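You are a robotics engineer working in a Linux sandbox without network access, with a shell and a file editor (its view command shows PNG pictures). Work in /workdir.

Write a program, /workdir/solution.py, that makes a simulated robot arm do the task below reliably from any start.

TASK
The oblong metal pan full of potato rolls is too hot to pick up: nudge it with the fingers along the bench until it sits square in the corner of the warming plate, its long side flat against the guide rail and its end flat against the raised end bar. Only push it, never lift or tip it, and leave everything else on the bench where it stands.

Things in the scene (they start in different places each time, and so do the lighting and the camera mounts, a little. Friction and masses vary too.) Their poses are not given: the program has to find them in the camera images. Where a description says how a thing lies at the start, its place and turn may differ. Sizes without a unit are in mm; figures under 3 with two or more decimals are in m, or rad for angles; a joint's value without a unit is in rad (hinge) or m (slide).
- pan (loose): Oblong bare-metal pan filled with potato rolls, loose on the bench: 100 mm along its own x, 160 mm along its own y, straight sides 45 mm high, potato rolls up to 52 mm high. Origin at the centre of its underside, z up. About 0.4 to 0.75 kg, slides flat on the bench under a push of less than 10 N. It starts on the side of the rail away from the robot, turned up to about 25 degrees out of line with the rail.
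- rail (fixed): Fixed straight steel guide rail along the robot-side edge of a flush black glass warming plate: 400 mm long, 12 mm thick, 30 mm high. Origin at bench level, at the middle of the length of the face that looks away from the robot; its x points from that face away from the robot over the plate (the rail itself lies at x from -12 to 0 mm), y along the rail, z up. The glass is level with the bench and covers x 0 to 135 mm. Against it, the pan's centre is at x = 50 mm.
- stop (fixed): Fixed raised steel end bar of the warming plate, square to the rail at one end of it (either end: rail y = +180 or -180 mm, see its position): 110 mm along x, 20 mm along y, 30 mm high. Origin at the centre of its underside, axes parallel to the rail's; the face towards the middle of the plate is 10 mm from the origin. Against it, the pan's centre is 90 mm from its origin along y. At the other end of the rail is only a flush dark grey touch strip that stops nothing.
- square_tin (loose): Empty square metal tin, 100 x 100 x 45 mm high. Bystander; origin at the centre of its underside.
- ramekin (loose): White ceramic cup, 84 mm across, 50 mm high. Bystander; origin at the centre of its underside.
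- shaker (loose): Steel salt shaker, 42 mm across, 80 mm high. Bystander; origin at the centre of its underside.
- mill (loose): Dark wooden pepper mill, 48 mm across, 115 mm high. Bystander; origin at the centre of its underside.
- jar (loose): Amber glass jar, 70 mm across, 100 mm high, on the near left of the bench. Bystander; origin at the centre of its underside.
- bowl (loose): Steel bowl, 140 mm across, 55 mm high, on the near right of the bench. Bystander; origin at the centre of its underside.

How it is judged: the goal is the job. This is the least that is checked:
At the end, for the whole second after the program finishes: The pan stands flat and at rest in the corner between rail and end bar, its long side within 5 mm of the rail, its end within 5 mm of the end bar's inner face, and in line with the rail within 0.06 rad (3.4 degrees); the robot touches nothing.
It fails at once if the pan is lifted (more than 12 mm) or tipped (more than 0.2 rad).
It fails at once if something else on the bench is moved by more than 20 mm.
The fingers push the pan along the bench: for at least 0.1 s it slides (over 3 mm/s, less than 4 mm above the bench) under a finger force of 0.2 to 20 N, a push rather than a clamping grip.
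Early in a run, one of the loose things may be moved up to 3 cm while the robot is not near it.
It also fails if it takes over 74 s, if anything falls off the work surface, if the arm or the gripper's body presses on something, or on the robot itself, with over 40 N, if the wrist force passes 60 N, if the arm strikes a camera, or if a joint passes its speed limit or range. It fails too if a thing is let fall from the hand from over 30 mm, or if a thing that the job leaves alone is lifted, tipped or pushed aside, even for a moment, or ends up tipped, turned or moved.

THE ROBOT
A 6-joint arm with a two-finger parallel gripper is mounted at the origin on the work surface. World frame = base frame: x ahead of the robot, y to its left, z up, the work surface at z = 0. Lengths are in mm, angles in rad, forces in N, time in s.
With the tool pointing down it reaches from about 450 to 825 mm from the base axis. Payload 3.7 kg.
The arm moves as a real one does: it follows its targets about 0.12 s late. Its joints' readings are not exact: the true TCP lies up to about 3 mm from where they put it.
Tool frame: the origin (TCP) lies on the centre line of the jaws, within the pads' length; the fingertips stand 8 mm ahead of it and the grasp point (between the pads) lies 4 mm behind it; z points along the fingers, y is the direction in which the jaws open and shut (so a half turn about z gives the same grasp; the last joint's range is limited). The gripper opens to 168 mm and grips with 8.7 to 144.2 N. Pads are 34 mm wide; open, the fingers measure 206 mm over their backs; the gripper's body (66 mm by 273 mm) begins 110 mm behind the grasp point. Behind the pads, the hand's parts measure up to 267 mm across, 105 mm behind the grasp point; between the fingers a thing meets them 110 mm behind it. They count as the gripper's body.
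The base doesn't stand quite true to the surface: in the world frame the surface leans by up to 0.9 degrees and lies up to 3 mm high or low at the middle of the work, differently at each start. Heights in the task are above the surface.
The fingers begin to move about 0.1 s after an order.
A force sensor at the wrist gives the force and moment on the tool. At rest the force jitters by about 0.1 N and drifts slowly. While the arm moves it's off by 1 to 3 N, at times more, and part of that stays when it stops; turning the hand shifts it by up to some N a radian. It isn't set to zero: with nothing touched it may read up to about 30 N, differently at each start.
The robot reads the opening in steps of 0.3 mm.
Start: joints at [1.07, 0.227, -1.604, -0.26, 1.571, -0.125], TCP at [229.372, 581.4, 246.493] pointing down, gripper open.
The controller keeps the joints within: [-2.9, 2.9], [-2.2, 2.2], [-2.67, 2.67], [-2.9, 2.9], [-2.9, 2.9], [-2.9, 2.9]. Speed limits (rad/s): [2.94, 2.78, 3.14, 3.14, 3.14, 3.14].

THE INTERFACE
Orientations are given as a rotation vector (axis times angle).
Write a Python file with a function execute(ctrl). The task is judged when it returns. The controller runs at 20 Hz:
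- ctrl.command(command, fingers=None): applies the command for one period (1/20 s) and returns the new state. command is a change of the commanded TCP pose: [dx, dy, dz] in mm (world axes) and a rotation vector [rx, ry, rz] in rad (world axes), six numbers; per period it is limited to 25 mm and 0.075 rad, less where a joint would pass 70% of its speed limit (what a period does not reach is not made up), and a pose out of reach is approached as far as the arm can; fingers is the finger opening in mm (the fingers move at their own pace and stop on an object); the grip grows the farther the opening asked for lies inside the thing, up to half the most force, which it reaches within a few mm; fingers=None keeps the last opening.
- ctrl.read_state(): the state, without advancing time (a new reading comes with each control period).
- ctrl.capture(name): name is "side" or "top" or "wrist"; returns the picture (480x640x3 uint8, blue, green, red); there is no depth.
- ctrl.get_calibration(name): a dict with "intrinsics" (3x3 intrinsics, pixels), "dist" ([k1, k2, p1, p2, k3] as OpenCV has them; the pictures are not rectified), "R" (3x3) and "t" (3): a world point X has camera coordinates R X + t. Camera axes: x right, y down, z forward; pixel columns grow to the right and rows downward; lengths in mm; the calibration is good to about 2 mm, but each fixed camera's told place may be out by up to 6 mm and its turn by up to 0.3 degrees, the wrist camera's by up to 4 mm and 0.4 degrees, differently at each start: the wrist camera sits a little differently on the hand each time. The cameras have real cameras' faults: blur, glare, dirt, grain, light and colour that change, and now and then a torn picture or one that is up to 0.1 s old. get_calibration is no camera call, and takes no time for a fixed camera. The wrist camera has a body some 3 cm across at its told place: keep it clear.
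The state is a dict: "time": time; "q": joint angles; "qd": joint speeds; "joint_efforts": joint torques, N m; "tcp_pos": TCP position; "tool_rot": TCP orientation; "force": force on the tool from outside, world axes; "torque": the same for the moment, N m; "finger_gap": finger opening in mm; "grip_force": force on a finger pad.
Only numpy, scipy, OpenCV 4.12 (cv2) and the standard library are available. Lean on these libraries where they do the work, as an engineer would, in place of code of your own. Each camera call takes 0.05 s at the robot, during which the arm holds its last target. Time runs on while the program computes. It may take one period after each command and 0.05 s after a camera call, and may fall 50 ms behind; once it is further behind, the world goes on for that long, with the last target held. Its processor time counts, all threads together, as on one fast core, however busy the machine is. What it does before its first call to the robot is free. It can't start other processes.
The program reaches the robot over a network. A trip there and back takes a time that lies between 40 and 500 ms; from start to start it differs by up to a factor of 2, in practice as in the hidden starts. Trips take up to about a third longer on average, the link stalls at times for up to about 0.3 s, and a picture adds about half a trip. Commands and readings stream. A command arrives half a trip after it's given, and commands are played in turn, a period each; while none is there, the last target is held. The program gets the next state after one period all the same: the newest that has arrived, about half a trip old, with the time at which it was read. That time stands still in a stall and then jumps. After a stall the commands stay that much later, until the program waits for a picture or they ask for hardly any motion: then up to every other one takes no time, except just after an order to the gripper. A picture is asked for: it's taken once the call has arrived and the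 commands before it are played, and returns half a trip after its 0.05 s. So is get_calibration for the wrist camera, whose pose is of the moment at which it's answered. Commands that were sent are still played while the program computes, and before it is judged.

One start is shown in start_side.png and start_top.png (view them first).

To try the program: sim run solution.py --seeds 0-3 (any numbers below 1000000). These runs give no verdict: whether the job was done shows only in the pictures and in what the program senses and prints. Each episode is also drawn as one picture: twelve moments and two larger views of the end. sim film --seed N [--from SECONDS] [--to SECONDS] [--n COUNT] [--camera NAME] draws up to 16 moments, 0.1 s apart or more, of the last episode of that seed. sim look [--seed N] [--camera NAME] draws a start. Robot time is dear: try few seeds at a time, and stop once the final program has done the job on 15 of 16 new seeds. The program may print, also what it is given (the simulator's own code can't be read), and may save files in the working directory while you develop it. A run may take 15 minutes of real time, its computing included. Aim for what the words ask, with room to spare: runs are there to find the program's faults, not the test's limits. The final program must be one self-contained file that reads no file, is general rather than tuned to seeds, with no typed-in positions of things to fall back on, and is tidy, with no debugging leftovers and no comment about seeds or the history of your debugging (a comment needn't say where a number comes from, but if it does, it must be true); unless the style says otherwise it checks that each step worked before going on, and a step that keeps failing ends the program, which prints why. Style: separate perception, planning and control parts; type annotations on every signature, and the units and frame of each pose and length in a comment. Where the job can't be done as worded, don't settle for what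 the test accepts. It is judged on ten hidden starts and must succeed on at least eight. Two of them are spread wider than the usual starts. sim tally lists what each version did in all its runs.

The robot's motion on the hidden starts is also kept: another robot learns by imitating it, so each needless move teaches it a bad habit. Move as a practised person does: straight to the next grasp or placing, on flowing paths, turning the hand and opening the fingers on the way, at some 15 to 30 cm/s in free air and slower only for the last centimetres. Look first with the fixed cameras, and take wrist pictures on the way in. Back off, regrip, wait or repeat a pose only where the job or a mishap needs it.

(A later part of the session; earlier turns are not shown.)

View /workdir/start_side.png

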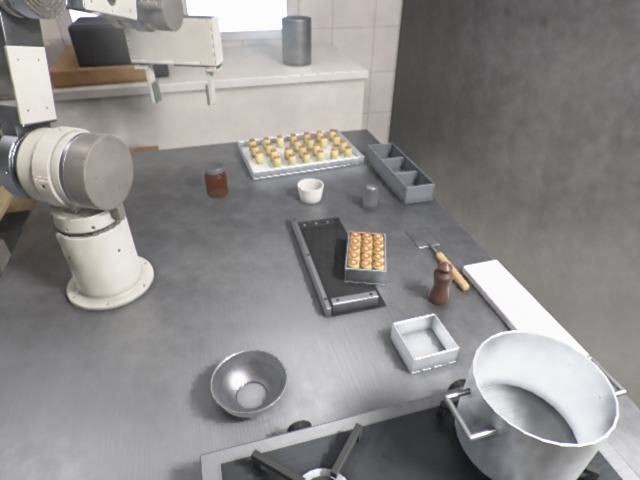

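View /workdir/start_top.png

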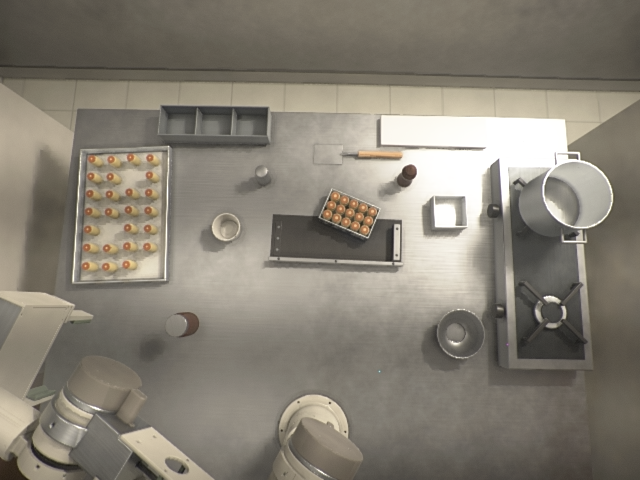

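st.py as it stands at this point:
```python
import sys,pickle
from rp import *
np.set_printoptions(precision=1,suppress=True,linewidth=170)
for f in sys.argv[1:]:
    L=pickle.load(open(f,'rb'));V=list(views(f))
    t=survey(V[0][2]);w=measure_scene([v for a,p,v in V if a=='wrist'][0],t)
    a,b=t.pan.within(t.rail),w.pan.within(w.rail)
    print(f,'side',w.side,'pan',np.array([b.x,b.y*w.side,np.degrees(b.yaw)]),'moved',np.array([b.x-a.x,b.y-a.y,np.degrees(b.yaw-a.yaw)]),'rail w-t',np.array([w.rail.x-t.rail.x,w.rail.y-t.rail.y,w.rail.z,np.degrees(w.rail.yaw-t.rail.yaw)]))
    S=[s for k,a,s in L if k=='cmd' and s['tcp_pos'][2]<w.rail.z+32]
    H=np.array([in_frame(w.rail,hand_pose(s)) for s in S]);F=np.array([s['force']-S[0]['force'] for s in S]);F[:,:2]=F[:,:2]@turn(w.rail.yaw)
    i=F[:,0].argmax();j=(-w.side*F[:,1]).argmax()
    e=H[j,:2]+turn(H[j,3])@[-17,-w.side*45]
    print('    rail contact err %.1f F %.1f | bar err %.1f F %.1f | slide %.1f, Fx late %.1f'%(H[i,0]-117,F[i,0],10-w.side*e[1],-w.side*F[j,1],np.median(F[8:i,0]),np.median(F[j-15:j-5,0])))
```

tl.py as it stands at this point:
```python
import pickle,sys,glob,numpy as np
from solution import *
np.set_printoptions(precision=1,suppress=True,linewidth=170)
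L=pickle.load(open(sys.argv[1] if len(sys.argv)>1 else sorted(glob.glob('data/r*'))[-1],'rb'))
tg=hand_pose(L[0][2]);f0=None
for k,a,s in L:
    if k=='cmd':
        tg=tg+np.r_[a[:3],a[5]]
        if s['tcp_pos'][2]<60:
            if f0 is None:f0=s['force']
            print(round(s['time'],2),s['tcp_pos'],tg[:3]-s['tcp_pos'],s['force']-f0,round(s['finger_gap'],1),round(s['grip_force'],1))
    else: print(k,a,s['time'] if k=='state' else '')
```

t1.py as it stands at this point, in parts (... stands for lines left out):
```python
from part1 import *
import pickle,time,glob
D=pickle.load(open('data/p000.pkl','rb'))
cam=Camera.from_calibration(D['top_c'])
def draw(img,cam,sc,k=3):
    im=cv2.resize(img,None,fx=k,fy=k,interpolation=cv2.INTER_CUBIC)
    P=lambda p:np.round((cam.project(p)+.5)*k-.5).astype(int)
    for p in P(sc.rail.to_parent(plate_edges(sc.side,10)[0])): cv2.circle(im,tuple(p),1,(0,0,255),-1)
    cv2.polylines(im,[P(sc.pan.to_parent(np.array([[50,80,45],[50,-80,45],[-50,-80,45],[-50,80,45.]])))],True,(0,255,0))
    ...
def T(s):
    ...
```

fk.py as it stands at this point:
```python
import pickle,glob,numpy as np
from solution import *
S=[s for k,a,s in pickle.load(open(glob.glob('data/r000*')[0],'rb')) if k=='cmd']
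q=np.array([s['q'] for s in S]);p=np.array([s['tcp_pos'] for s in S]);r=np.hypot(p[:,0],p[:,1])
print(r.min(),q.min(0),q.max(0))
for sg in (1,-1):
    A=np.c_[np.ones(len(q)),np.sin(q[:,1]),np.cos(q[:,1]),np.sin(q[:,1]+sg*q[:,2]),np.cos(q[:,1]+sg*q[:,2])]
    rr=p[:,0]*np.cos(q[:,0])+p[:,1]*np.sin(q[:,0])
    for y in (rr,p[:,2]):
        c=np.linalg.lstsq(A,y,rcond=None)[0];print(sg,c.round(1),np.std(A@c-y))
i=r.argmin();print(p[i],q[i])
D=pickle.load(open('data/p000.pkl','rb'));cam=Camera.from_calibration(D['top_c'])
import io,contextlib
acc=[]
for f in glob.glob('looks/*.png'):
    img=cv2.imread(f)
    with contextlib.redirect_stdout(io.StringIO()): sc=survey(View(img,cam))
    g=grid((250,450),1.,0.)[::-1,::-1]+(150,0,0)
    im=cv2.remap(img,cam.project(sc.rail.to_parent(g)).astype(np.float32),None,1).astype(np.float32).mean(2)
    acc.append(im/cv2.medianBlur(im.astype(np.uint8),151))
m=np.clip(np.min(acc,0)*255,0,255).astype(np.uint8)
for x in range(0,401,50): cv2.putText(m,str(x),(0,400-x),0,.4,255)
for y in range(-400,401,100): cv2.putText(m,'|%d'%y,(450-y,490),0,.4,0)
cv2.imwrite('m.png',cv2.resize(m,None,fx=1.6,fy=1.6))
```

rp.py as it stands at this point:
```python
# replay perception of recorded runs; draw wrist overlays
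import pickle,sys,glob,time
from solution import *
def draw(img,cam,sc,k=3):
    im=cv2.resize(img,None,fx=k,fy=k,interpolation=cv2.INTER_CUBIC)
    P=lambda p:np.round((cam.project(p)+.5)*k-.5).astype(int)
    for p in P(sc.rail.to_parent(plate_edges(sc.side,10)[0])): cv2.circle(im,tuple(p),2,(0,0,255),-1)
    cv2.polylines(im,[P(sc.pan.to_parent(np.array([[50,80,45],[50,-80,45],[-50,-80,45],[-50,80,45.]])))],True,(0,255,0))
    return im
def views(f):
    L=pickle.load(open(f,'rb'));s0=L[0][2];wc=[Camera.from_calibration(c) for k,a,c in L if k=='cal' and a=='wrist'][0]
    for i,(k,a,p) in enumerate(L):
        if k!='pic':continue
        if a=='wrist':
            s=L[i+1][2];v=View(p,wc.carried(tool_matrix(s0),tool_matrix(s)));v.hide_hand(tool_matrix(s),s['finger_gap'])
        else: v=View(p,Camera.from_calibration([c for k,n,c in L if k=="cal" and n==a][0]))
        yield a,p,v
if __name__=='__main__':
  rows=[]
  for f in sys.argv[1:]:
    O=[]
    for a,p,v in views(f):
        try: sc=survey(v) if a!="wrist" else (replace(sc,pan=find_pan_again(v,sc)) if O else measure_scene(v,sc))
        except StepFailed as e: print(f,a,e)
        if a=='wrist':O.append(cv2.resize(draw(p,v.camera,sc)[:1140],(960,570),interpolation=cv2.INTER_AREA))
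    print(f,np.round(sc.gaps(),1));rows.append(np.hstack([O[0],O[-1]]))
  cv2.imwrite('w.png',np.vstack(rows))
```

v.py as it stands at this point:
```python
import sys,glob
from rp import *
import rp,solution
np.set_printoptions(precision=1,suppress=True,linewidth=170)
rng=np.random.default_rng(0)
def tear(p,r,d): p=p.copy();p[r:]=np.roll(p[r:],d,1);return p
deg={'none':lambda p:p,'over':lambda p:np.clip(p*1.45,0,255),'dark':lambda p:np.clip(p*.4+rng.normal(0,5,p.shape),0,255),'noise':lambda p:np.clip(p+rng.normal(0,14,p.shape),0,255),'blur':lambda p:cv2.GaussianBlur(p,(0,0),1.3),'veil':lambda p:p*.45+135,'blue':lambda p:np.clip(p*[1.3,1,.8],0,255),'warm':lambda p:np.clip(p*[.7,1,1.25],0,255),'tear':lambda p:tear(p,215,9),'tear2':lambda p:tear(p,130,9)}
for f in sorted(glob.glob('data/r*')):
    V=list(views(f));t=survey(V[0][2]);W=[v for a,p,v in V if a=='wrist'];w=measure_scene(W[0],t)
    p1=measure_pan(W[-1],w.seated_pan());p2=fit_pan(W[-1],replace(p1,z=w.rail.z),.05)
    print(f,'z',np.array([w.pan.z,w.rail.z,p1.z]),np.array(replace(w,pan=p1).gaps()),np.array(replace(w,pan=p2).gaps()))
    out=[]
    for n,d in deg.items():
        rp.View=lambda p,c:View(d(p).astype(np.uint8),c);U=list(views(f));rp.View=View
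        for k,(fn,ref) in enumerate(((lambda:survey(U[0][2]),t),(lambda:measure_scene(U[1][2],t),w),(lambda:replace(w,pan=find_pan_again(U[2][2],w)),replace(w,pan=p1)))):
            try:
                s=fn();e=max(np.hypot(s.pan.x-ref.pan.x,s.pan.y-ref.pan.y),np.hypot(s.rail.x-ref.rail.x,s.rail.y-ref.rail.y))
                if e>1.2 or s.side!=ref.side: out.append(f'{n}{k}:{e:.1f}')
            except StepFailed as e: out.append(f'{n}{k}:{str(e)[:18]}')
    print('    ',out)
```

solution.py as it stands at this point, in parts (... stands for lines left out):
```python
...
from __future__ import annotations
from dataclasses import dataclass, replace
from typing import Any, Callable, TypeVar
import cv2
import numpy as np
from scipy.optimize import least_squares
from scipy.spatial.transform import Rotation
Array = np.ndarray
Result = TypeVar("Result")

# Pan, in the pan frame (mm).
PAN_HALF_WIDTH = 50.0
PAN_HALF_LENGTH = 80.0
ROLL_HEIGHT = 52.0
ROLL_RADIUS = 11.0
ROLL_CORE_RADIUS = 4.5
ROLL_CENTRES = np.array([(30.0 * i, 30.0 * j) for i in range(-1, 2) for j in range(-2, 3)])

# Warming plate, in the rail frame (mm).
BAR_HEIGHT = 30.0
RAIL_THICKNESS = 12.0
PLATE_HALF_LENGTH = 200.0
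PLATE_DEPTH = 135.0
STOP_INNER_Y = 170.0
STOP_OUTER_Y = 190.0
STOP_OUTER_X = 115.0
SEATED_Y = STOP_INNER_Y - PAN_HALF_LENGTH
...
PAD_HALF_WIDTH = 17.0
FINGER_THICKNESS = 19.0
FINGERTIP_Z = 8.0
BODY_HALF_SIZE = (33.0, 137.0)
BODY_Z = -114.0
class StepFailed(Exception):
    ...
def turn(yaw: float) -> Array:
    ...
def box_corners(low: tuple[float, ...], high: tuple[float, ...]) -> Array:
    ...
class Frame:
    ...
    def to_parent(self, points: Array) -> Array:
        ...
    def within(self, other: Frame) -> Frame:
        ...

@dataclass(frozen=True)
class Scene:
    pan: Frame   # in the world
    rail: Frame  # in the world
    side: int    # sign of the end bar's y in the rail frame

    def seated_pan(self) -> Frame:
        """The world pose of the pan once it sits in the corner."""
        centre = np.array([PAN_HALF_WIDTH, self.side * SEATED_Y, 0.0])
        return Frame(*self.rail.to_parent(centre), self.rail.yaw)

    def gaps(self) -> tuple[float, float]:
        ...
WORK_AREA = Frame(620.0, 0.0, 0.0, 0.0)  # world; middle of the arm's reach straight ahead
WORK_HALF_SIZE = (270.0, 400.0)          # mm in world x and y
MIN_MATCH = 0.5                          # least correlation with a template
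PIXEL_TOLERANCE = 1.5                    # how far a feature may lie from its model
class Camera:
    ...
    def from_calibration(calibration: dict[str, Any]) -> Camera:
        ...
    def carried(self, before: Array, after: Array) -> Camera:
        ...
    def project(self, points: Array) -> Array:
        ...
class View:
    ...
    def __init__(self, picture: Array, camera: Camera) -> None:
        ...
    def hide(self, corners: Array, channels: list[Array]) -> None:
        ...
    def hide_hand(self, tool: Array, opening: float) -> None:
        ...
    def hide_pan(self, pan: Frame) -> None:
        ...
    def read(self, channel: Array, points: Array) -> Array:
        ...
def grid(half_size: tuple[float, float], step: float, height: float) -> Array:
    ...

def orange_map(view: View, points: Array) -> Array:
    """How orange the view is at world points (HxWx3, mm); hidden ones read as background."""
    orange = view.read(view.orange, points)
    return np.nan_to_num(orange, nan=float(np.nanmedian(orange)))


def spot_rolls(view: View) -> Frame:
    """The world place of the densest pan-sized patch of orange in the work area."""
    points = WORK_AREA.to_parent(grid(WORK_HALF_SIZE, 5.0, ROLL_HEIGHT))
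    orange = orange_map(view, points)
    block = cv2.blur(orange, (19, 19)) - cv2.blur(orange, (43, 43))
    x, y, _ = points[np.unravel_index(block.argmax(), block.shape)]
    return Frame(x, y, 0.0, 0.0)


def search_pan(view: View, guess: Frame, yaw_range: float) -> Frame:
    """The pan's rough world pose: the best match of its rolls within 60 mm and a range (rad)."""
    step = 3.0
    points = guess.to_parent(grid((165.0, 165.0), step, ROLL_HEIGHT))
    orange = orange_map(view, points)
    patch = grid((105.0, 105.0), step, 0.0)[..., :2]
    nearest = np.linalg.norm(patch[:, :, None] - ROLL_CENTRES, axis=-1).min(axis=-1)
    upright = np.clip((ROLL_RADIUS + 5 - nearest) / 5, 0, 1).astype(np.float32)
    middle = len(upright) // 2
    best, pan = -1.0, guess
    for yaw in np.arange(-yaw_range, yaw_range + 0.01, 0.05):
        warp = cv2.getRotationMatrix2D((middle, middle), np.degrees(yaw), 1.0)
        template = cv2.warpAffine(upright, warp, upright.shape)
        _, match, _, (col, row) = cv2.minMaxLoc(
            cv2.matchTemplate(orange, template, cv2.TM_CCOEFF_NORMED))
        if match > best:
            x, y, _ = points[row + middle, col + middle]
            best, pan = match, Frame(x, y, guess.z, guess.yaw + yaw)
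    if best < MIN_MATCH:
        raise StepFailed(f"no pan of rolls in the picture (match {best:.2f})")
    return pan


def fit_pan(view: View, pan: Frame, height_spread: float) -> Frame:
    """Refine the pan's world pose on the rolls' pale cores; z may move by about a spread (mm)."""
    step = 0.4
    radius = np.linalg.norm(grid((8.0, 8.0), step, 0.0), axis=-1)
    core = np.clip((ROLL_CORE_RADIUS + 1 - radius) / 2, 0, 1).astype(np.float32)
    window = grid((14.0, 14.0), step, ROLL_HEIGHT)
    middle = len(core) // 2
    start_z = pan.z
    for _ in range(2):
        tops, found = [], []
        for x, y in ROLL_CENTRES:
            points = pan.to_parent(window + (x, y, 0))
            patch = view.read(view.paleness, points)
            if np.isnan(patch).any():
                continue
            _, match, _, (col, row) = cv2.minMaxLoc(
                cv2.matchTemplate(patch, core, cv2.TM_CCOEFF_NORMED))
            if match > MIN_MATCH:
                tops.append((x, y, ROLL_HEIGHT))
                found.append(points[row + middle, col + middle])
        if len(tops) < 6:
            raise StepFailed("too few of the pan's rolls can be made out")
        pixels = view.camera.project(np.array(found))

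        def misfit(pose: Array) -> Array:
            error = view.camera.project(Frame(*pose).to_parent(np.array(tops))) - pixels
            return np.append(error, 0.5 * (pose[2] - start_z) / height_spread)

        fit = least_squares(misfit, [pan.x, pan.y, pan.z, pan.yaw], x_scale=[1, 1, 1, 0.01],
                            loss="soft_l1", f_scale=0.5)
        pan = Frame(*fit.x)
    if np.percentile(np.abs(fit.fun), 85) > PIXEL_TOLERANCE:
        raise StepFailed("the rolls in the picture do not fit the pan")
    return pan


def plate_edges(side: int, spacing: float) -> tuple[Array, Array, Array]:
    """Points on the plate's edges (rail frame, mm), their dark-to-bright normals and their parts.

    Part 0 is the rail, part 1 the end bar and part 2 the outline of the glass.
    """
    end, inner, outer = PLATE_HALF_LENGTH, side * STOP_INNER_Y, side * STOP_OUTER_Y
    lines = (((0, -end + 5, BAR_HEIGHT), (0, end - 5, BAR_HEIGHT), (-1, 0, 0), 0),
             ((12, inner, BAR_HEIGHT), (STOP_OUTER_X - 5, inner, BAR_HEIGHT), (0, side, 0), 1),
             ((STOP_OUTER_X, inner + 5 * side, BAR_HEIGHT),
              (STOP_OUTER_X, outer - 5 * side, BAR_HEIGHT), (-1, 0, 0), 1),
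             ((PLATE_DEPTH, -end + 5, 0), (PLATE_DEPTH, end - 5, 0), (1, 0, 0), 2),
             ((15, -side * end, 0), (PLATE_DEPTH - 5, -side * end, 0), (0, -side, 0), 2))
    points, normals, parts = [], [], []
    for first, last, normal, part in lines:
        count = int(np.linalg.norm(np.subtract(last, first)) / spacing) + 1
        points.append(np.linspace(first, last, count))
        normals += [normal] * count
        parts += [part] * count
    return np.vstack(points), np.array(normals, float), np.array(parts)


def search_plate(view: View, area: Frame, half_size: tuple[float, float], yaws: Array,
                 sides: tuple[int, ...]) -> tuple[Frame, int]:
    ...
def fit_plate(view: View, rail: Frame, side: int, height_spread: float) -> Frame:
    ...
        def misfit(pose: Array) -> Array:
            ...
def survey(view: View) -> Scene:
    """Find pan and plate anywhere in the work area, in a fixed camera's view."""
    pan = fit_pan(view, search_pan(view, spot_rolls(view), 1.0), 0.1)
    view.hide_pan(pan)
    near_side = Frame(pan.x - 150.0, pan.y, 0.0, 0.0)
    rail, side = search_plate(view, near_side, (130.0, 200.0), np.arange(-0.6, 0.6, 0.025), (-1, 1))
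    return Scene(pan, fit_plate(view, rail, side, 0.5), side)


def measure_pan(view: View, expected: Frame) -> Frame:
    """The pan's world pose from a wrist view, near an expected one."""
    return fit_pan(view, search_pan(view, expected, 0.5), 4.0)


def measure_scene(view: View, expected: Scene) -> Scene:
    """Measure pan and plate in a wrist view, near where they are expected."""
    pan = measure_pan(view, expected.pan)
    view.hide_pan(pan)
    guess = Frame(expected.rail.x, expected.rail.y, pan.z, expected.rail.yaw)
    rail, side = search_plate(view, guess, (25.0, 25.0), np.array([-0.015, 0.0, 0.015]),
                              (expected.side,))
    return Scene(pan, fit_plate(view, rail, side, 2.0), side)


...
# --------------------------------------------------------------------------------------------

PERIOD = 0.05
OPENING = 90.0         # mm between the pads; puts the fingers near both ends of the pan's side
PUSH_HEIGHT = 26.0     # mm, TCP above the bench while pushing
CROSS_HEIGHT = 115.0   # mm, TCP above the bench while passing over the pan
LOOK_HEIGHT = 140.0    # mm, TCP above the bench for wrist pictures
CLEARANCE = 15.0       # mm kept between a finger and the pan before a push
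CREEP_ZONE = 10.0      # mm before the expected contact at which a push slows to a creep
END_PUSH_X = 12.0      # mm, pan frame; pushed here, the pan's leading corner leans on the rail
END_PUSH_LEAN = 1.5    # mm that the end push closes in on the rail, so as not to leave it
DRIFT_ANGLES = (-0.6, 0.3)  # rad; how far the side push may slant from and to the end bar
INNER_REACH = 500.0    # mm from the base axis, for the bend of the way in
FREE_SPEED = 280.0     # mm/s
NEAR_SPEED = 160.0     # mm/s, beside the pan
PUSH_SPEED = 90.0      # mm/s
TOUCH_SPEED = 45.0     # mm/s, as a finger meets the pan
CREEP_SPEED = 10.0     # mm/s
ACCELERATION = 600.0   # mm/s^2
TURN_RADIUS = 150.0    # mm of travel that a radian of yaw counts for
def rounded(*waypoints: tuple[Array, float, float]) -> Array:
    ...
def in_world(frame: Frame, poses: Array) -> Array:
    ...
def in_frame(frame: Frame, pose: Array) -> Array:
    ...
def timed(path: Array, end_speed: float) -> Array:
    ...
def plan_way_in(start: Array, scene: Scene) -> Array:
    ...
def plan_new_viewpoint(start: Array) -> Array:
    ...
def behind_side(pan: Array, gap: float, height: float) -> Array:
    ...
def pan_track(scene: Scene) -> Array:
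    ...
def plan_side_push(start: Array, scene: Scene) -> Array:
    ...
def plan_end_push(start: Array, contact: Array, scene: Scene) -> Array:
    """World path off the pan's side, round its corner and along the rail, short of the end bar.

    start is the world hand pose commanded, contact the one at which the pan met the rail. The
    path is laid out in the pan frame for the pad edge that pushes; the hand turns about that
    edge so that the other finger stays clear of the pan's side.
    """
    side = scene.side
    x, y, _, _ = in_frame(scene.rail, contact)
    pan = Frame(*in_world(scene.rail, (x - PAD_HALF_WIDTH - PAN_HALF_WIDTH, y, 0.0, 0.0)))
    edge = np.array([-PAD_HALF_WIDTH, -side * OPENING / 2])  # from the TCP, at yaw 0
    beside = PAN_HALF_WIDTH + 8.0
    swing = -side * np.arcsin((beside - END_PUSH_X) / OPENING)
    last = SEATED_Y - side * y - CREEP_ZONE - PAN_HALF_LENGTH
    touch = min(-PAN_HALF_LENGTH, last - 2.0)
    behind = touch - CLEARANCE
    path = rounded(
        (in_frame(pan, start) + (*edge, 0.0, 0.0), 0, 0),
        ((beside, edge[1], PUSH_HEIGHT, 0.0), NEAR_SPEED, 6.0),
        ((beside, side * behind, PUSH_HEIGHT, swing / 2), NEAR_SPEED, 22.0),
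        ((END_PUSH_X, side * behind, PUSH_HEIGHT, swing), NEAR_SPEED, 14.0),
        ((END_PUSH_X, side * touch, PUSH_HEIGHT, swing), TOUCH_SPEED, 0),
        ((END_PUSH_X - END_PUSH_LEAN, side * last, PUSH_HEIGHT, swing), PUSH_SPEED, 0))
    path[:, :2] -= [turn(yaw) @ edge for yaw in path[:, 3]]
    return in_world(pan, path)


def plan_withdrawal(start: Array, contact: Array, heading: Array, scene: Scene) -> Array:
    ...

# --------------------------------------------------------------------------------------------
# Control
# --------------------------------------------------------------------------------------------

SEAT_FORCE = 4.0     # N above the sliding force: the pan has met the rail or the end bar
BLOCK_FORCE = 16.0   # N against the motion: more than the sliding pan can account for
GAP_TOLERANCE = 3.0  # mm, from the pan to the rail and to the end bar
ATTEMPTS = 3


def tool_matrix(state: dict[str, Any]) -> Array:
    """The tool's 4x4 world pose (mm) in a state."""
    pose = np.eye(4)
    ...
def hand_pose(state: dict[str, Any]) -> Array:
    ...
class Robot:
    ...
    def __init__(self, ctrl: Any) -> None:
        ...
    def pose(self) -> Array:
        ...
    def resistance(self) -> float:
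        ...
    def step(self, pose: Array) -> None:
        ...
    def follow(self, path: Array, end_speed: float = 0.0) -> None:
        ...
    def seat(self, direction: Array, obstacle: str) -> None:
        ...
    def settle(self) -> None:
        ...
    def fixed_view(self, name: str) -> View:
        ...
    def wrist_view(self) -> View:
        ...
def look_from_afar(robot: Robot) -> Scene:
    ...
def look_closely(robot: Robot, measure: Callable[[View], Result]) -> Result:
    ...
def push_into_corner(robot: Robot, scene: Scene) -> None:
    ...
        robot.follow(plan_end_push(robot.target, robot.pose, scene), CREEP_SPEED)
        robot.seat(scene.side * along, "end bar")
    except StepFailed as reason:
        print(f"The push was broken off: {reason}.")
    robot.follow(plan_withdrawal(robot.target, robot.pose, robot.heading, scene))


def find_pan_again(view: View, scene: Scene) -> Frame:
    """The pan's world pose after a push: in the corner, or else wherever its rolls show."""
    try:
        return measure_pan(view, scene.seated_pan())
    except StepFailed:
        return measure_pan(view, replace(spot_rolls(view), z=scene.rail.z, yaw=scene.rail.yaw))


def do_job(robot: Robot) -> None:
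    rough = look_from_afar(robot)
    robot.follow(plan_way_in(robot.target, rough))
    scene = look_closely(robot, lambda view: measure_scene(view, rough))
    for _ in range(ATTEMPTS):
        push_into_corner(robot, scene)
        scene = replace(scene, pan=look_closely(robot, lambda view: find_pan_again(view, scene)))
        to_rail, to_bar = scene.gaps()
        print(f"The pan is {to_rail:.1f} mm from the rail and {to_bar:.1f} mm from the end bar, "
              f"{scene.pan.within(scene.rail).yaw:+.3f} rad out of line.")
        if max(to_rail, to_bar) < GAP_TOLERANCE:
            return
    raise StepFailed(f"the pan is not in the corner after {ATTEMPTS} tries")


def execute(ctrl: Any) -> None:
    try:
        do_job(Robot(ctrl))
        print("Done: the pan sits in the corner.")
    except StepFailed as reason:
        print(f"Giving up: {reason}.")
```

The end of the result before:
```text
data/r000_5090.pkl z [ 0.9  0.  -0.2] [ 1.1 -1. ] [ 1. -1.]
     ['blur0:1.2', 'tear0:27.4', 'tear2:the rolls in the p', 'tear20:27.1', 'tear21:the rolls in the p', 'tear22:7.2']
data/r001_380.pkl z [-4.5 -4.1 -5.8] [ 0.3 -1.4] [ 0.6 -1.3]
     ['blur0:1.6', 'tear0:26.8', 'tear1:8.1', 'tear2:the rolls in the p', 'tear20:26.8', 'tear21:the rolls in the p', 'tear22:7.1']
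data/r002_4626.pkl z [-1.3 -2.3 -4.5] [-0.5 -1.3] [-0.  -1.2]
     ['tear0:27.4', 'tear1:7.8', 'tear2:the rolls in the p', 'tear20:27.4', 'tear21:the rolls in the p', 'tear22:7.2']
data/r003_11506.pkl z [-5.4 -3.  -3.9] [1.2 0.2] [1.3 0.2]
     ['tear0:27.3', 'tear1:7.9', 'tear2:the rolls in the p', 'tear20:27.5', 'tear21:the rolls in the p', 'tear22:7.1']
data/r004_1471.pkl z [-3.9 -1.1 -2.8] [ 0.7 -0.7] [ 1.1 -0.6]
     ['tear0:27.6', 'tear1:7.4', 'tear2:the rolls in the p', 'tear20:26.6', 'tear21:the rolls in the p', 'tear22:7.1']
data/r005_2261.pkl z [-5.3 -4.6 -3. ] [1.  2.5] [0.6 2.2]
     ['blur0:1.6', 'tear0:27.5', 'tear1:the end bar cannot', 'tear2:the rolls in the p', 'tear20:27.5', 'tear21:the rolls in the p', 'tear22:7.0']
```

```bash
cd /workdir; python3 - <<'E'
s=open('part1.py').read()
s=s.replace('(25.0, 25.0), np.array([-0.015, 0.0, 0.015]),\n                              (expected.side,))','(60.0, 60.0), np.linspace(-0.03, 0.03, 5),\n                              (expected.side,))')
open('part1.py','w').write(s)
s=open('part2.py').read()
s=s.replace('GAP_TOLERANCE = 3.0  # mm, from the pan to the rail and to the end bar','GAP_TOLERANCE = 4.0  # mm to the rail and to the end bar, as measured by the wrist camera')
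a=s.index('def do_job');b=s.index('def execute')
s=s[:a]+'''def check_result(robot: Robot, scene: Scene) -> Scene:
    """The scene after a push. A gap is believed only if a second picture shows it too."""
    for _ in range(2):
        pan = look_closely(robot, lambda view: find_pan_again(view, scene))
        result = replace(scene, pan=pan)
        if max(result.gaps()) < GAP_TOLERANCE:
            break
    return result


def do_job(robot: Robot) -> None:
    rough = look_from_afar(robot)
    robot.follow(plan_way_in(robot.target, rough))
    scene = look_closely(robot, lambda view: measure_scene(view, rough))
    for _ in range(ATTEMPTS):
        push_into_corner(robot, scene)
        scene = check_result(robot, scene)
        to_rail, to_bar = scene.gaps()
        print(f"The pan is {to_rail:.1f} mm from the rail and {to_bar:.1f} mm from the end bar, "
              f"{scene.pan.within(scene.rail).yaw:+.3f} rad out of line.")
        if max(to_rail, to_bar) < GAP_TOLERANCE:
            return
    raise StepFailed(f"the pan is not in the corner after {ATTEMPTS} tries")


'''+s[b:]
open('part2.py','w').write(s)
E
cat part1.py part2.py > solution.py
cat solution.py tail.py > dev.py; cp dev.py dev2.py; cat >> dev2.py <<'E'
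GAP_TOLERANCE=-9
_seat=Robot.seat; _n=[0]
def seat(self,d,o):
    _n[0]+=1
    if _n[0]==1: raise StepFailed('test')
    _seat(self,d,o)
Robot.seat=seat
E
sim run dev2.py --seeds 35; sim run dev.py --seeds 6-9; python3 st.py data/r00[7-9]* data/r01*
```

```text
seed 35: stopped at 12.57 s: the force at the wrist passed 60 N (12.57 s, 0.78 s of it while the program computed)
  peaks (forces smoothed over 0.04 s; joint_speed as a share of its limit): {'wrist_N': 62.74, 'joint_speed': 0.28}
  printed:
    The push was broken off: test.
    The pan is 7.9 mm from the rail and 50.8 mm from the end bar, +0.006 rad out of line.
    The push was broken off: something is in the hand's way.
    data/r006_5860.pkl
seed 35 drawn, picture: /workdir/pics/film_8_35.png
1 run
seed 6: ran (15.79 s, 0.68 s of it while the program computed)
  peaks (forces smoothed over 0.04 s; joint_speed as a share of its limit): {'wrist_N': 14.5, 'joint_speed': 0.36}
  printed:
    The pan is 1.1 mm from the rail and 1.0 mm from the end bar, +0.001 rad out of line.
    Done: the pan sits in the corner.
    data/r010_5139.pkl
seed 7: ran (15.52 s, 0.59 s of it while the program computed)
  peaks (forces smoothed over 0.04 s; joint_speed as a share of its limit): {'wrist_N': 11.81, 'joint_speed': 0.33}
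  printed:
    The pan is -0.9 mm from the rail and -1.6 mm from the end bar, +0.000 rad out of line.
    Done: the pan sits in the corner.
    data/r009_2741.pkl
seed 8: ran (14.17 s, 0.68 s of it while the program computed)
  peaks (forces smoothed over 0.04 s; joint_speed as a share of its limit): {'wrist_N': 10.85, 'joint_speed': 0.35}
  printed:
    The pan is 0.3 mm from the rail and -0.5 mm from the end bar, +0.001 rad out of line.
    Done: the pan sits in the corner.
    data/r007_193.pkl
seed 9: ran (14.62 s, 0.48 s of it while the program computed)
  peaks (forces smoothed over 0.04 s; joint_speed as a share of its limit): {'wrist_N': 9.44, 'joint_speed': 0.34}
  printed:
    The pan is 0.3 mm from the rail and 0.1 mm from the end bar, +0.003 rad out of line.
    Done: the pan sits in the corner.
    data/r008_5110.pkl
seed 6 drawn, picture: /workdir/pics/film_12_6.png
seed 7 drawn, picture: /workdir/pics/film_12_7.png
seed 8 drawn, picture: /workdir/pics/film_12_8.png
seed 9 drawn, picture: /workdir/pics/film_12_9.png
4 run
data/r007_193.pkl side 1 pan [125.8  32.1 -11.8] moved [0.6 1.1 0.1] rail w-t [-1.9  3.2 -2.3 -0.5]
    rail contact err 2.1 F 10.1 | bar err -2.0 F 7.9 | slide 0.6, Fx late -0.6
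data/r008_5110.pkl side 1 pan [157.2  48.5  -8.8] moved [0.  0.4 0. ] rail w-t [-4.4 -5.9 -0.8 -0.3]
    rail contact err -0.4 F 8.9 | bar err -4.1 F 8.9 | slide 0.5, Fx late -0.4
data/r009_2741.pkl side -1 pan [137.2   1.4  23.8] moved [-0.4 -1.7 -0.2] rail w-t [-0.4  2.9  0.6  0. ]
    rail contact err 1.1 F 11.6 | bar err -2.3 F 11.1 | slide 0.7, Fx late 0.3
data/r010_5139.pkl side 1 pan [165.4  31.9 -21.7] moved [ 1.  -1.2 -0. ] rail w-t [-2.4  1.   1.4 -0.4]
    rail contact err 2.0 F 10.9 | bar err -2.5 F 14.2 | slide 0.9, Fx late -0.2
```

```bash
cd /workdir; python3 tl.py data/r006_5860.pkl | tail -75; sim film --seed 35 --from 9.5 --to 12.6 --n 16; python3 rp.py data/r006*
```

View /workdir/pics/film_8_35.png

```text
6.24 [586.8  74.   23.3] [-13.1   5.3  -0.8] [ 2.2 -0.3  1.6] 90.1 0.7
6.29 [583.4  75.7  23.2] [-13.6   5.   -0.7] [ 2.  -0.7  0.7] 90.1 0.7
6.34 [579.8  77.3  23. ] [-14.1   4.5  -0.5] [ 1.6 -0.6  1.2] 90.1 0.7
6.39 [576.1  78.8  22.9] [-14.7   3.6  -0.4] [ 1.6 -0.6  1.2] 90.1 0.7
6.43 [572.9  79.9  22.8] [-15.9   2.5  -0.4] [ 1.5 -0.5  1.3] 90.1 0.7
6.49 [568.2  81.3  22.8] [-15.3   0.7  -0.3] [ 1.6 -0.2  1.9] 90.1 0.8
6.54 [564.   82.1  22.7] [-13.8  -0.6  -0.2] [ 2.  -0.4  1.1] 90.1 0.8
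6.59 [559.6  82.5  22.7] [-10.7  -1.2  -0.2] [1.8 0.2 1.1] 90.1 0.8
6.64 [555.4  82.5  22.7] [-5.8 -1.1 -0.2] [ 1.1 -1.  -0.3] 90.1 0.6
6.69 [552.   82.5  22.8] [-0.1 -0.7 -0.3] [-0.2 -0.5 -1.4] 90.1 0.4
6.73 [550.1  82.4  22.9] [ 5.4 -0.1 -0.3] [-1.2 -0.5 -1.2] 90.1 0.3
6.79 [549.7  82.2  23.2] [10.8  0.8 -0.5] [-0.9 -0.5 -0. ] 90.1 0.0
6.84 [551.1  82.2  23.5] [13.3  1.4 -0.6] [-1.7 -0.2 -0.1] 90.1 0.0
6.89 [554.   82.2  23.7] [12.8  1.7  0.4] [-1.6 -0.8 -0.5] 90.1 0.0
6.94 [558.2  82.4  23.7] [10.   1.7  2.7] [-0.2 -0.6 -0.1] 90.1 0.0
6.98 [561.7  82.7  23.5] [6.8 1.5 6.7] [ 0.7 -0.5 -0.4] 90.1 0.0
7.04 [565.1  83.2  23.1] [ 3.4  1.  12.4] [ 1.  -0.7 -0.8] 90.1 0.0
7.08 [566.1  83.5  23.3] [ 2.3  0.6 18.9] [ 0.9 -0.8 -1.2] 90.1 0.0
7.14 [566.3  83.8  25.2] [ 2.2  0.3 25.4] [ 0.5 -0.7 -2.3] 90.1 0.0
7.19 [566.  84.  29.] [ 2.5  0.2 31.3] [ 0.7 -0.7 -2.8] 90.1 0.0
7.24 [566.1  84.1  35.1] [ 2.4  0.1 36.2] [-0.  -0.1 -2.3] 90.1 0.0
7.28 [566.4  84.1  41.6] [ 1.4  0.3 39.9] [ 0.  -0.3 -1.8] 90.1 0.0
7.34 [566.9  84.1  52.4] [-0.9  1.  37.7] [ 0.1  0.3 -1.8] 90.1 0.0
pic wrist 
state None 8.5917
pic wrist 
state None 8.9417
10.18 [554.3 144.2  60. ] [ -0.4   0.2 -26.4] [ 0.4 -0.6 -0.3] 90.1 0.0
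10.23 [554.3 144.2  52. ] [ -0.8   0.1 -23.5] [-0.  -0.6 -0.1] 90.1 0.0
10.28 [554.3 144.2  44.5] [ -2.1  -0.1 -19.3] [-0.2 -1.  -0.7] 90.1 0.0
10.33 [554.  144.1  37.3] [ -4.   -0.5 -14. ] [ 0.2 -0.7 -0.7] 90.1 0.0
10.38 [553.4 144.1  31.8] [-6.4 -1.  -9.3] [ 0.5 -0.7 -1.1] 90.1 0.0
10.43 [552.1 143.9  26.4] [-7.4 -1.3 -3.9] [ 0.5 -0.6 -1.5] 90.1 0.0
10.48 [549.8 143.6  22.2] [-7.2 -1.4  0.3] [ 0.7 -0.4 -1.9] 90.1 0.0
10.53 [547.3 143.3  20.7] [-6.9 -1.5  1.8] [ 0.3 -0.1 -1.7] 90.1 0.0
10.58 [545.  143.1  20.7] [-6.1 -1.6  1.8] [-0.6 -0.7 -1.7] 90.1 0.0
10.63 [543.3 142.9  21.7] [-5.2 -1.6  0.8] [-0.2 -0.6 -0.8] 90.1 0.0
10.68 [542.  142.7  23.1] [-4.3 -1.5 -0.6] [-0.3 -0.5 -0.1] 90.1 0.0
10.73 [540.8 142.5  24.1] [-3.7 -1.3 -1.6] [-0.6 -0.5  0.2] 90.1 0.0
10.78 [539.9 142.2  24.5] [-3.2 -1.1 -2.1] [-0.4 -0.6  0.2] 90.1 0.0
10.83 [539.1 141.9  24.5] [-2.9 -1.  -2. ] [-0.1 -0.4  0.1] 90.1 0.0
10.88 [538.4 141.7  24.1] [-2.7 -0.8 -1.6] [ 0.4 -0.   0. ] 90.1 1.1
10.93 [537.9 141.5  23.8] [-2.7 -0.7 -1.3] [1.8 0.1 1.4] 90.1 0.7
10.98 [537.3 141.4  23.4] [-2.6 -0.7 -0.9] [ 1.9 -0.2  1.5] 90.1 0.8
11.03 [536.6 141.2  23.1] [-2.4 -0.6 -0.6] [ 2.  -0.3  1.2] 90.1 0.8
11.08 [535.9 141.1  22.8] [-2.2 -0.5 -0.3] [ 1.7 -0.3  1.2] 90.1 0.8
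11.12 [535.4 141.   22.7] [-2.2 -0.5 -0.3] [ 1.7 -0.2  1.2] 90.1 0.8
11.18 [534.8 140.9  22.7] [-2.1 -0.5 -0.2] [ 1.9 -0.3  1.4] 90.1 0.8
11.23 [534.2 140.7  22.7] [-2.  -0.5 -0.2] [ 1.9 -0.2  1.1] 90.1 0.8
11.28 [533.7 140.6  22.7] [-2.  -0.5 -0.2] [ 1.7 -0.   1. ] 90.1 0.8
11.33 [533.2 140.6  22.7] [-1.9 -0.5 -0.2] [ 1.8 -0.1  1.3] 90.1 0.8
11.38 [532.7 140.5  22.7] [-1.9 -0.5 -0.2] [ 1.7 -0.1  1.4] 90.1 0.8
11.43 [532.2 140.4  22.7] [-1.9 -0.5 -0.2] [ 1.6 -0.3  1.5] 90.1 0.8
11.48 [531.7 140.3  22.7] [-1.9 -0.5 -0.2] [ 1.7 -0.4  1.4] 90.1 0.8
11.53 [531.2 140.2  22.7] [-2.  -0.5 -0.2] [ 3.1 -1.5  0.8] 90.1 1.1
11.57 [531.  140.1  22.9] [-2.2 -0.5 -0.4] [ 9.4  0.8 -2.7] 90.1 5.0
11.63 [531.  140.1  23.3] [-1.5 -0.4 -0.8] [11.4  1.4 -3.2] 90.1 5.8
11.68 [531.  140.1  23.6] [ 0.7  0.1 -1.1] [13.9  1.6 -3.5] 90.1 7.1
11.72 [530.9 140.1  23.9] [ 4.   0.6 -1.4] [13.8  1.6 -3.6] 90.1 7.1
11.78 [531.  140.1  23.9] [ 6.7  0.2 -1.4] [ 8.2  0.6 -3.8] 90.1 4.4
11.83 [531.2 140.1  23.5] [ 8.6 -1.4 -1. ] [-1.  -0.9 -0.4] 90.1 0.0
11.88 [532.8 140.3  23.2] [ 8.6 -4.8 -0.7] [-0.7 -0.5 -0.7] 90.1 0.0
11.93 [535.  140.4  23.1] [ 8.2 -9.2 -0.6] [-0.2  0.1 -0.5] 90.1 0.0
11.98 [538.1 139.7  22.9] [  7.4 -14.   -0.4] [ 0.9  0.3 -0.5] 90.1 0.0
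12.03 [540.  137.6  22.4] [  7.9 -18.    0.1] [ 0.5  1.1 -0.8] 90.1 0.0
12.08 [541.6 134.1  22.1] [  8.6 -20.5   0.4] [-0.8  0.9 -0.8] 90.1 0.0
12.13 [543.6 129.3  22. ] [  9.  -21.7   0.5] [-0.8  0.3 -0.7] 90.1 0.0
12.18 [546.  123.6  22.2] [  8.7 -22.    0.3] [-0.2  0.6 -0.5] 90.1 0.0
12.23 [548.6 117.5  22.4] [  7.  -21.5   0.1] [-0.6 -0.6 -0.4] 90.1 0.0
12.28 [550.7 112.2  22.6] [  4.4 -21.   -0.1] [ 0.1  0.1 -0.1] 90.1 0.0
12.33 [553.2 105.   22.6] [  0.2 -17.4  -0.1] [ 0.5 -0.6 -0.6] 90.1 0.0
12.38 [554.5 100.   22.5] [ -4.  -15.3   0. ] [ 0.7 -0.6 -0.4] 90.1 0.0
12.43 [555.1  93.7  22.2] [ -8.9 -11.2   0.3] [ 1.  -1.2 -0.7] 90.1 0.2
12.48 [556.6  91.1  23.7] [-15.4 -10.8  -1.2] [32.6 12.  -4. ] 89.8 17.1
12.53 [558.3  89.6  26.5] [-16.5  -9.   -4. ] [58.1 19.6 -2.1] 89.8 30.0
picture: /workdir/pics/part_0_35.png
data/r006_5860.pkl [ 7.9 50.8]
```

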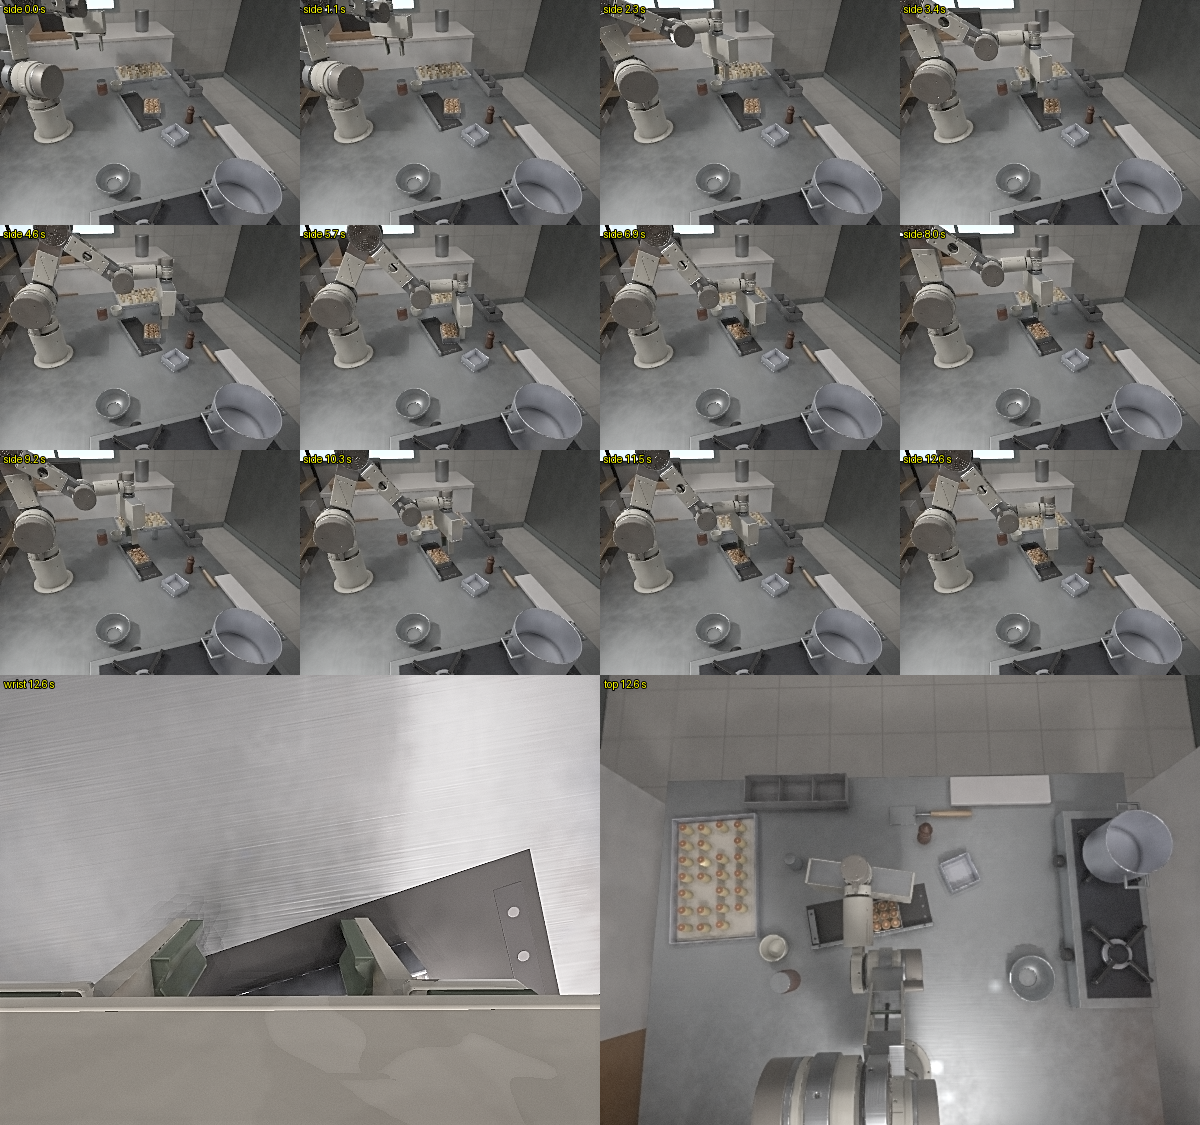

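```bash
cd /workdir; python3 - <<'E'
s=open('part1.py').read()
a=s.index('def spot_rolls');b=s.index('    patch = grid((105')
s=s[:a]+'''def spot_rolls(view: View) -> tuple[float, float]:
    """World x and y (mm) of the densest pan-sized patch of orange in the work area."""
    points = WORK_AREA.to_parent(grid(WORK_HALF_SIZE, 5.0, ROLL_HEIGHT))
    orange = orange_map(view, points)
    block = cv2.blur(orange, (19, 19)) - cv2.blur(orange, (43, 43))
    x, y, _ = points[np.unravel_index(block.argmax(), block.shape)]
    return x, y


def search_pan(view: View, near_yaw: float, yaw_range: float) -> Frame:
    """The pan's rough world pose: the best match of its rolls within a range of a yaw (rad)."""
    step = 3.0
    guess = Frame(*spot_rolls(view), 0.0, near_yaw)
    points = guess.to_parent(grid((165.0, 165.0), step, ROLL_HEIGHT))
    orange = orange_map(view, points)
'''+s[b:]
s=s.replace('''def plate_edges''','''def check_outline(view: View, pan: Frame) -> None:
    """Refuse a world pose that is off by whole rolls: orange must fill the pan and end with it."""
    places = grid((2 * ROLL_PITCH, 3 * ROLL_PITCH), ROLL_PITCH, 0.0).reshape(-1, 1, 3)
    inside = (np.abs(places[:, 0, :2]) < (PAN_HALF_WIDTH, PAN_HALF_LENGTH)).all(axis=1)
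    patch = grid((6.0, 6.0), 3.0, ROLL_HEIGHT).reshape(-1, 3)
    orange = view.read(view.orange, pan.to_parent(places + patch)).mean(axis=1)
    threshold = (np.nanmedian(orange[inside]) + np.nanmedian(orange[~inside])) / 2
    if (orange[inside] < threshold).sum() + (orange[~inside] > threshold).sum() > 2:
        raise StepFailed("the rolls in the picture do not fill the pan's outline")


def plate_edges''')
s=s.replace('''do not fit the pan")
''','''do not fit the pan")
    check_outline(view, pan)
''')
s=s.replace('ROLL_CENTRES = np.array([(30.0 * i, 30.0 * j) for i in range(-1, 2) for j in range(-2, 3)])','ROLL_PITCH = 30.0\nROLL_CENTRES = ROLL_PITCH * np.array([(i, j) for i in range(-1, 2) for j in range(-2, 3)])')
s=s.replace('search_pan(view, spot_rolls(view), 1.0)','search_pan(view, 0.0, 1.0)')
s=s.replace('''def measure_pan(view: View, expected: Frame) -> Frame:
    """The pan's world pose from a wrist view, near an expected one."""
    return fit_pan(view, search_pan(view, expected, 0.5), 4.0)''','''def measure_pan(view: View, rail: Frame) -> Frame:
    """The pan's world pose from a wrist view; it lies roughly in line with the rail (world)."""
    return fit_pan(view, search_pan(view, rail.yaw, 0.8), 4.0)''')
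s=s.replace('measure_pan(view, expected.pan)','measure_pan(view, expected.rail)').replace('in a wrist view, near where they are expected','in a wrist view, the plate near where it is expected')
a=s.index('    def seated_pan');b=s.index('    def gaps');s=s[:a]+s[b:]
s=s.replace('Frame(x, y, guess.z, guess.yaw + yaw)','Frame(x, y, 0.0, near_yaw + yaw)')
open('part1.py','w').write(s)
s=open('part2.py').read()
a=s.index('def find_pan_again');b=s.index('def check_result');s=s[:a]+s[b:]
s=s.replace('find_pan_again(view, scene)','measure_pan(view, scene.rail)')
open('part2.py','w').write(s)
E
cat part1.py part2.py > solution.py
sed -i 's/find_pan_again(v,sc)/measure_pan(v,sc.rail)/' rp.py; sed -i 's/w.seated_pan()/w.rail/; s/find_pan_again(U\[2\]\[2\],w)/measure_pan(U[2][2],w.rail)/; s/,.tear.:lambda.*/}/' v.py; python3 v.py
cat > c.py <<'E'
from rp import *
D=pickle.load(open('data/p000.pkl','rb'));cam=Camera.from_calibration(D['top_c'])
for f in glob.glob('looks/*.png'): survey(View(cv2.imread(f),cam))
print(survey(View(D['side'],Camera.from_calibration(D['side_c']))).side)
for f in sorted(glob.glob('data/r*'))[1:]:
    V=list(views(f));t=survey(V[0][2]);W=[v for a,p,v in V if a=='wrist'];w=measure_scene(W[0],t);acc=0
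    for v in (V[0][2],W[0],W[-1]):
        p=measure_pan(v,w.rail)
        for d in ((30,0),(-30,0),(0,30),(0,-30),(0,60),(0,-60)):
            try: fit_pan(v,Frame(*p.to_parent(np.array([*d,0.])),p.yaw),4);acc+=1
            except StepFailed: pass
    if 'r006' in f: print(acc);continue
    L=pickle.load(open(f,'rb'));S=[s for k,a,s in L if k=='cmd' and s['tcp_pos'][2]<w.rail.z+32]
    H=np.array([in_frame(w.rail,hand_pose(s)) for s in S]);F=np.array([s['force']-S[0]['force'] for s in S])[:,:2]@turn(w.rail.yaw);G=np.array([s['grip_force'] for s in S])
    i=F[:,0].argmax();c=H[i,:2]-(67,0);s=w.side
    E=np.array([h[:2]+turn(h[3])@[-17,-s*45]-c for h in H])*(1,s)
    k=[k for k in range(i+8,len(H)) if G[k]>0][0]
    corner=min(np.hypot(*(E[m]-(50,-80))) for m in range(i,k))
    print(f,'aliases accepted',acc,'corner clearance %.1f'%corner,'first touch',E[k-1].round(1),E[k].round(1))
E
python3 c.py
```

```text
data/r000_5090.pkl z [1.1 0.  0. ] [ 1.1 -1. ] [ 1.2 -1. ]
     ['over1:the rolls in the p', 'blur0:1.2']
data/r001_380.pkl z [-4.7 -4.1 -5.9] [ 0.2 -1.4] [ 0.6 -1.4]
     ['blur0:1.6']
data/r002_4626.pkl z [-1.4 -2.3 -4.4] [-0.4 -1.3] [-0.  -1.2]
     []
data/r003_11506.pkl z [-5.3 -3.  -3.6] [1.2 0.2] [1.3 0.2]
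     []
data/r004_1471.pkl z [-4.  -1.  -2.9] [ 0.7 -0.7] [ 1.1 -0.6]
     []
data/r005_2261.pkl z [-5.5 -4.6 -3.2] [0.9 2.4] [0.6 2.2]
     ['blur0:1.6']
data/r006_5860.pkl z [-4.9 -3.5 -4.6] [  8.1 110.8] [  8.4 110.7]
     ['over2:too few of the pan', 'blur0:1.2']
data/r007_193.pkl z [-3.6 -2.3 -4.2] [ 0.4 -0.5] [ 0.8 -0.2]
     ['blur0:1.2']
data/r008_5110.pkl z [-4.2 -0.8 -2.7] [ 0.3 -0. ] [0.6 0.3]
     ['blur0:1.6']
data/r009_2741.pkl z [-1.5  0.5 -2.9] [-0.9 -1.6] [-0.1 -1.4]
     []
data/r010_5139.pkl z [-0.9  1.4  0.7] [1.2 1. ] [1.2 1.1]
     []
-1
data/r001_380.pkl aliases accepted 0 corner clearance 7.8 first touch [ 12.2 -82. ] [ 12.1 -79.4]
data/r002_4626.pkl aliases accepted 0 corner clearance 7.7 first touch [ 12.4 -82.6] [ 12.3 -79.8]
data/r003_11506.pkl aliases accepted 0 corner clearance 8.2 first touch [ 12.4 -84.2] [ 12.4 -81.8]
data/r004_1471.pkl aliases accepted 0 corner clearance 8.0 first touch [ 12.2 -81.1] [ 12.  -78.1]
data/r005_2261.pkl aliases accepted 0 corner clearance 7.6 first touch [ 11.9 -80.5] [ 11.7 -78.3]
0
data/r007_193.pkl aliases accepted 0 corner clearance 7.9 first touch [ 12.6 -80.8] [ 12.4 -78. ]
data/r008_5110.pkl aliases accepted 0 corner clearance 7.9 first touch [ 12.1 -79.5] [ 11.8 -76.8]
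data/r009_2741.pkl aliases accepted 0 corner clearance 7.7 first touch [ 12.4 -82.8] [ 12.2 -80. ]
data/r010_5139.pkl aliases accepted 0 corner clearance 8.0 first touch [ 12.3 -80.5] [ 12.  -78.4]
```

```bash
cd /workdir; sed -i 's/CLEARANCE = 15.0 /CLEARANCE = 18.0 /; s/beside = PAN_HALF_WIDTH + 8.0/beside = PAN_HALF_WIDTH + 11.0/' part2.py; cat part1.py part2.py > solution.py; cat solution.py tail.py > dev.py; (cat dev.py; tail -7 dev2.py) > d; mv d dev2.py; tail -8 dev2.py; sim run dev2.py --seeds 35
cat > o.py <<'E'
from rp import *
import rp
O=[]
for f,k in (('data/r000*',1),('data/r006*',2)):
    f=glob.glob(f)[0];V=list(views(f));t=survey(V[0][2]);O.append(np.hstack([V[k][1],np.clip(V[k][1]*1.45,0,255).astype(np.uint8)]))
    for g in (1.1,1.2,1.3,1.45):
        rp.View=lambda p,c:View(np.clip(p*g,0,255).astype(np.uint8),c);U=list(views(f));rp.View=View
        try: print(g,np.round(list(vars(measure_pan(U[k][2],t.rail)).values()),2))
        except StepFailed as e: print(g,e)
cv2.imwrite('m.png',np.vstack(O))
E
python3 o.py
```

View /workdir/m.png

```text
        f='data/r%03d_%d.pkl'%(len(glob.glob('data/r*.pkl')),abs(r.log[0][2]['force'][0])*1000); pickle.dump(r.log,open(f,'wb')); print(f)
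GAP_TOLERANCE=-9
_seat=Robot.seat; _n=[0]
def seat(self,d,o):
    _n[0]+=1
    if _n[0]==1: raise StepFailed('test')
    _seat(self,d,o)
Robot.seat=seat
seed 35: ran (27.02 s, 1.02 s of it while the program computed)
  peaks (forces smoothed over 0.04 s; joint_speed as a share of its limit): {'wrist_N': 12.58, 'joint_speed': 0.37}
  printed:
    The push was broken off: test.
    The pan is 8.0 mm from the rail and 110.9 mm from the end bar, +0.006 rad out of line.
    The pan is 0.5 mm from the rail and 2.1 mm from the end bar, +0.000 rad out of line.
    The pan is 0.5 mm from the rail and 2.1 mm from the end bar, +0.000 rad out of line.
    Giving up: the pan is not in the corner after 3 tries.
    data/r011_5860.pkl
seed 35 drawn, picture: /workdir/pics/film_13_35.png
1 run
1.1 [ 5.758e+02 -7.247e+01  9.100e-01  1.100e-01]
1.2 [ 5.7579e+02 -7.2430e+01  8.7000e-01  1.1000e-01]
1.3 [ 5.7581e+02 -7.2440e+01  7.0000e-01  1.1000e-01]
1.45 the rolls in the picture do not fill the pan's outline
1.1 [ 4.8001e+02  6.9680e+01 -5.4500e+00  1.8000e-01]
1.2 [ 4.7996e+02  6.9660e+01 -5.6100e+00  1.8000e-01]
1.3 [ 4.7999e+02  6.9680e+01 -5.4700e+00  1.8000e-01]
1.45 too few of the pan's rolls can be made out
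```

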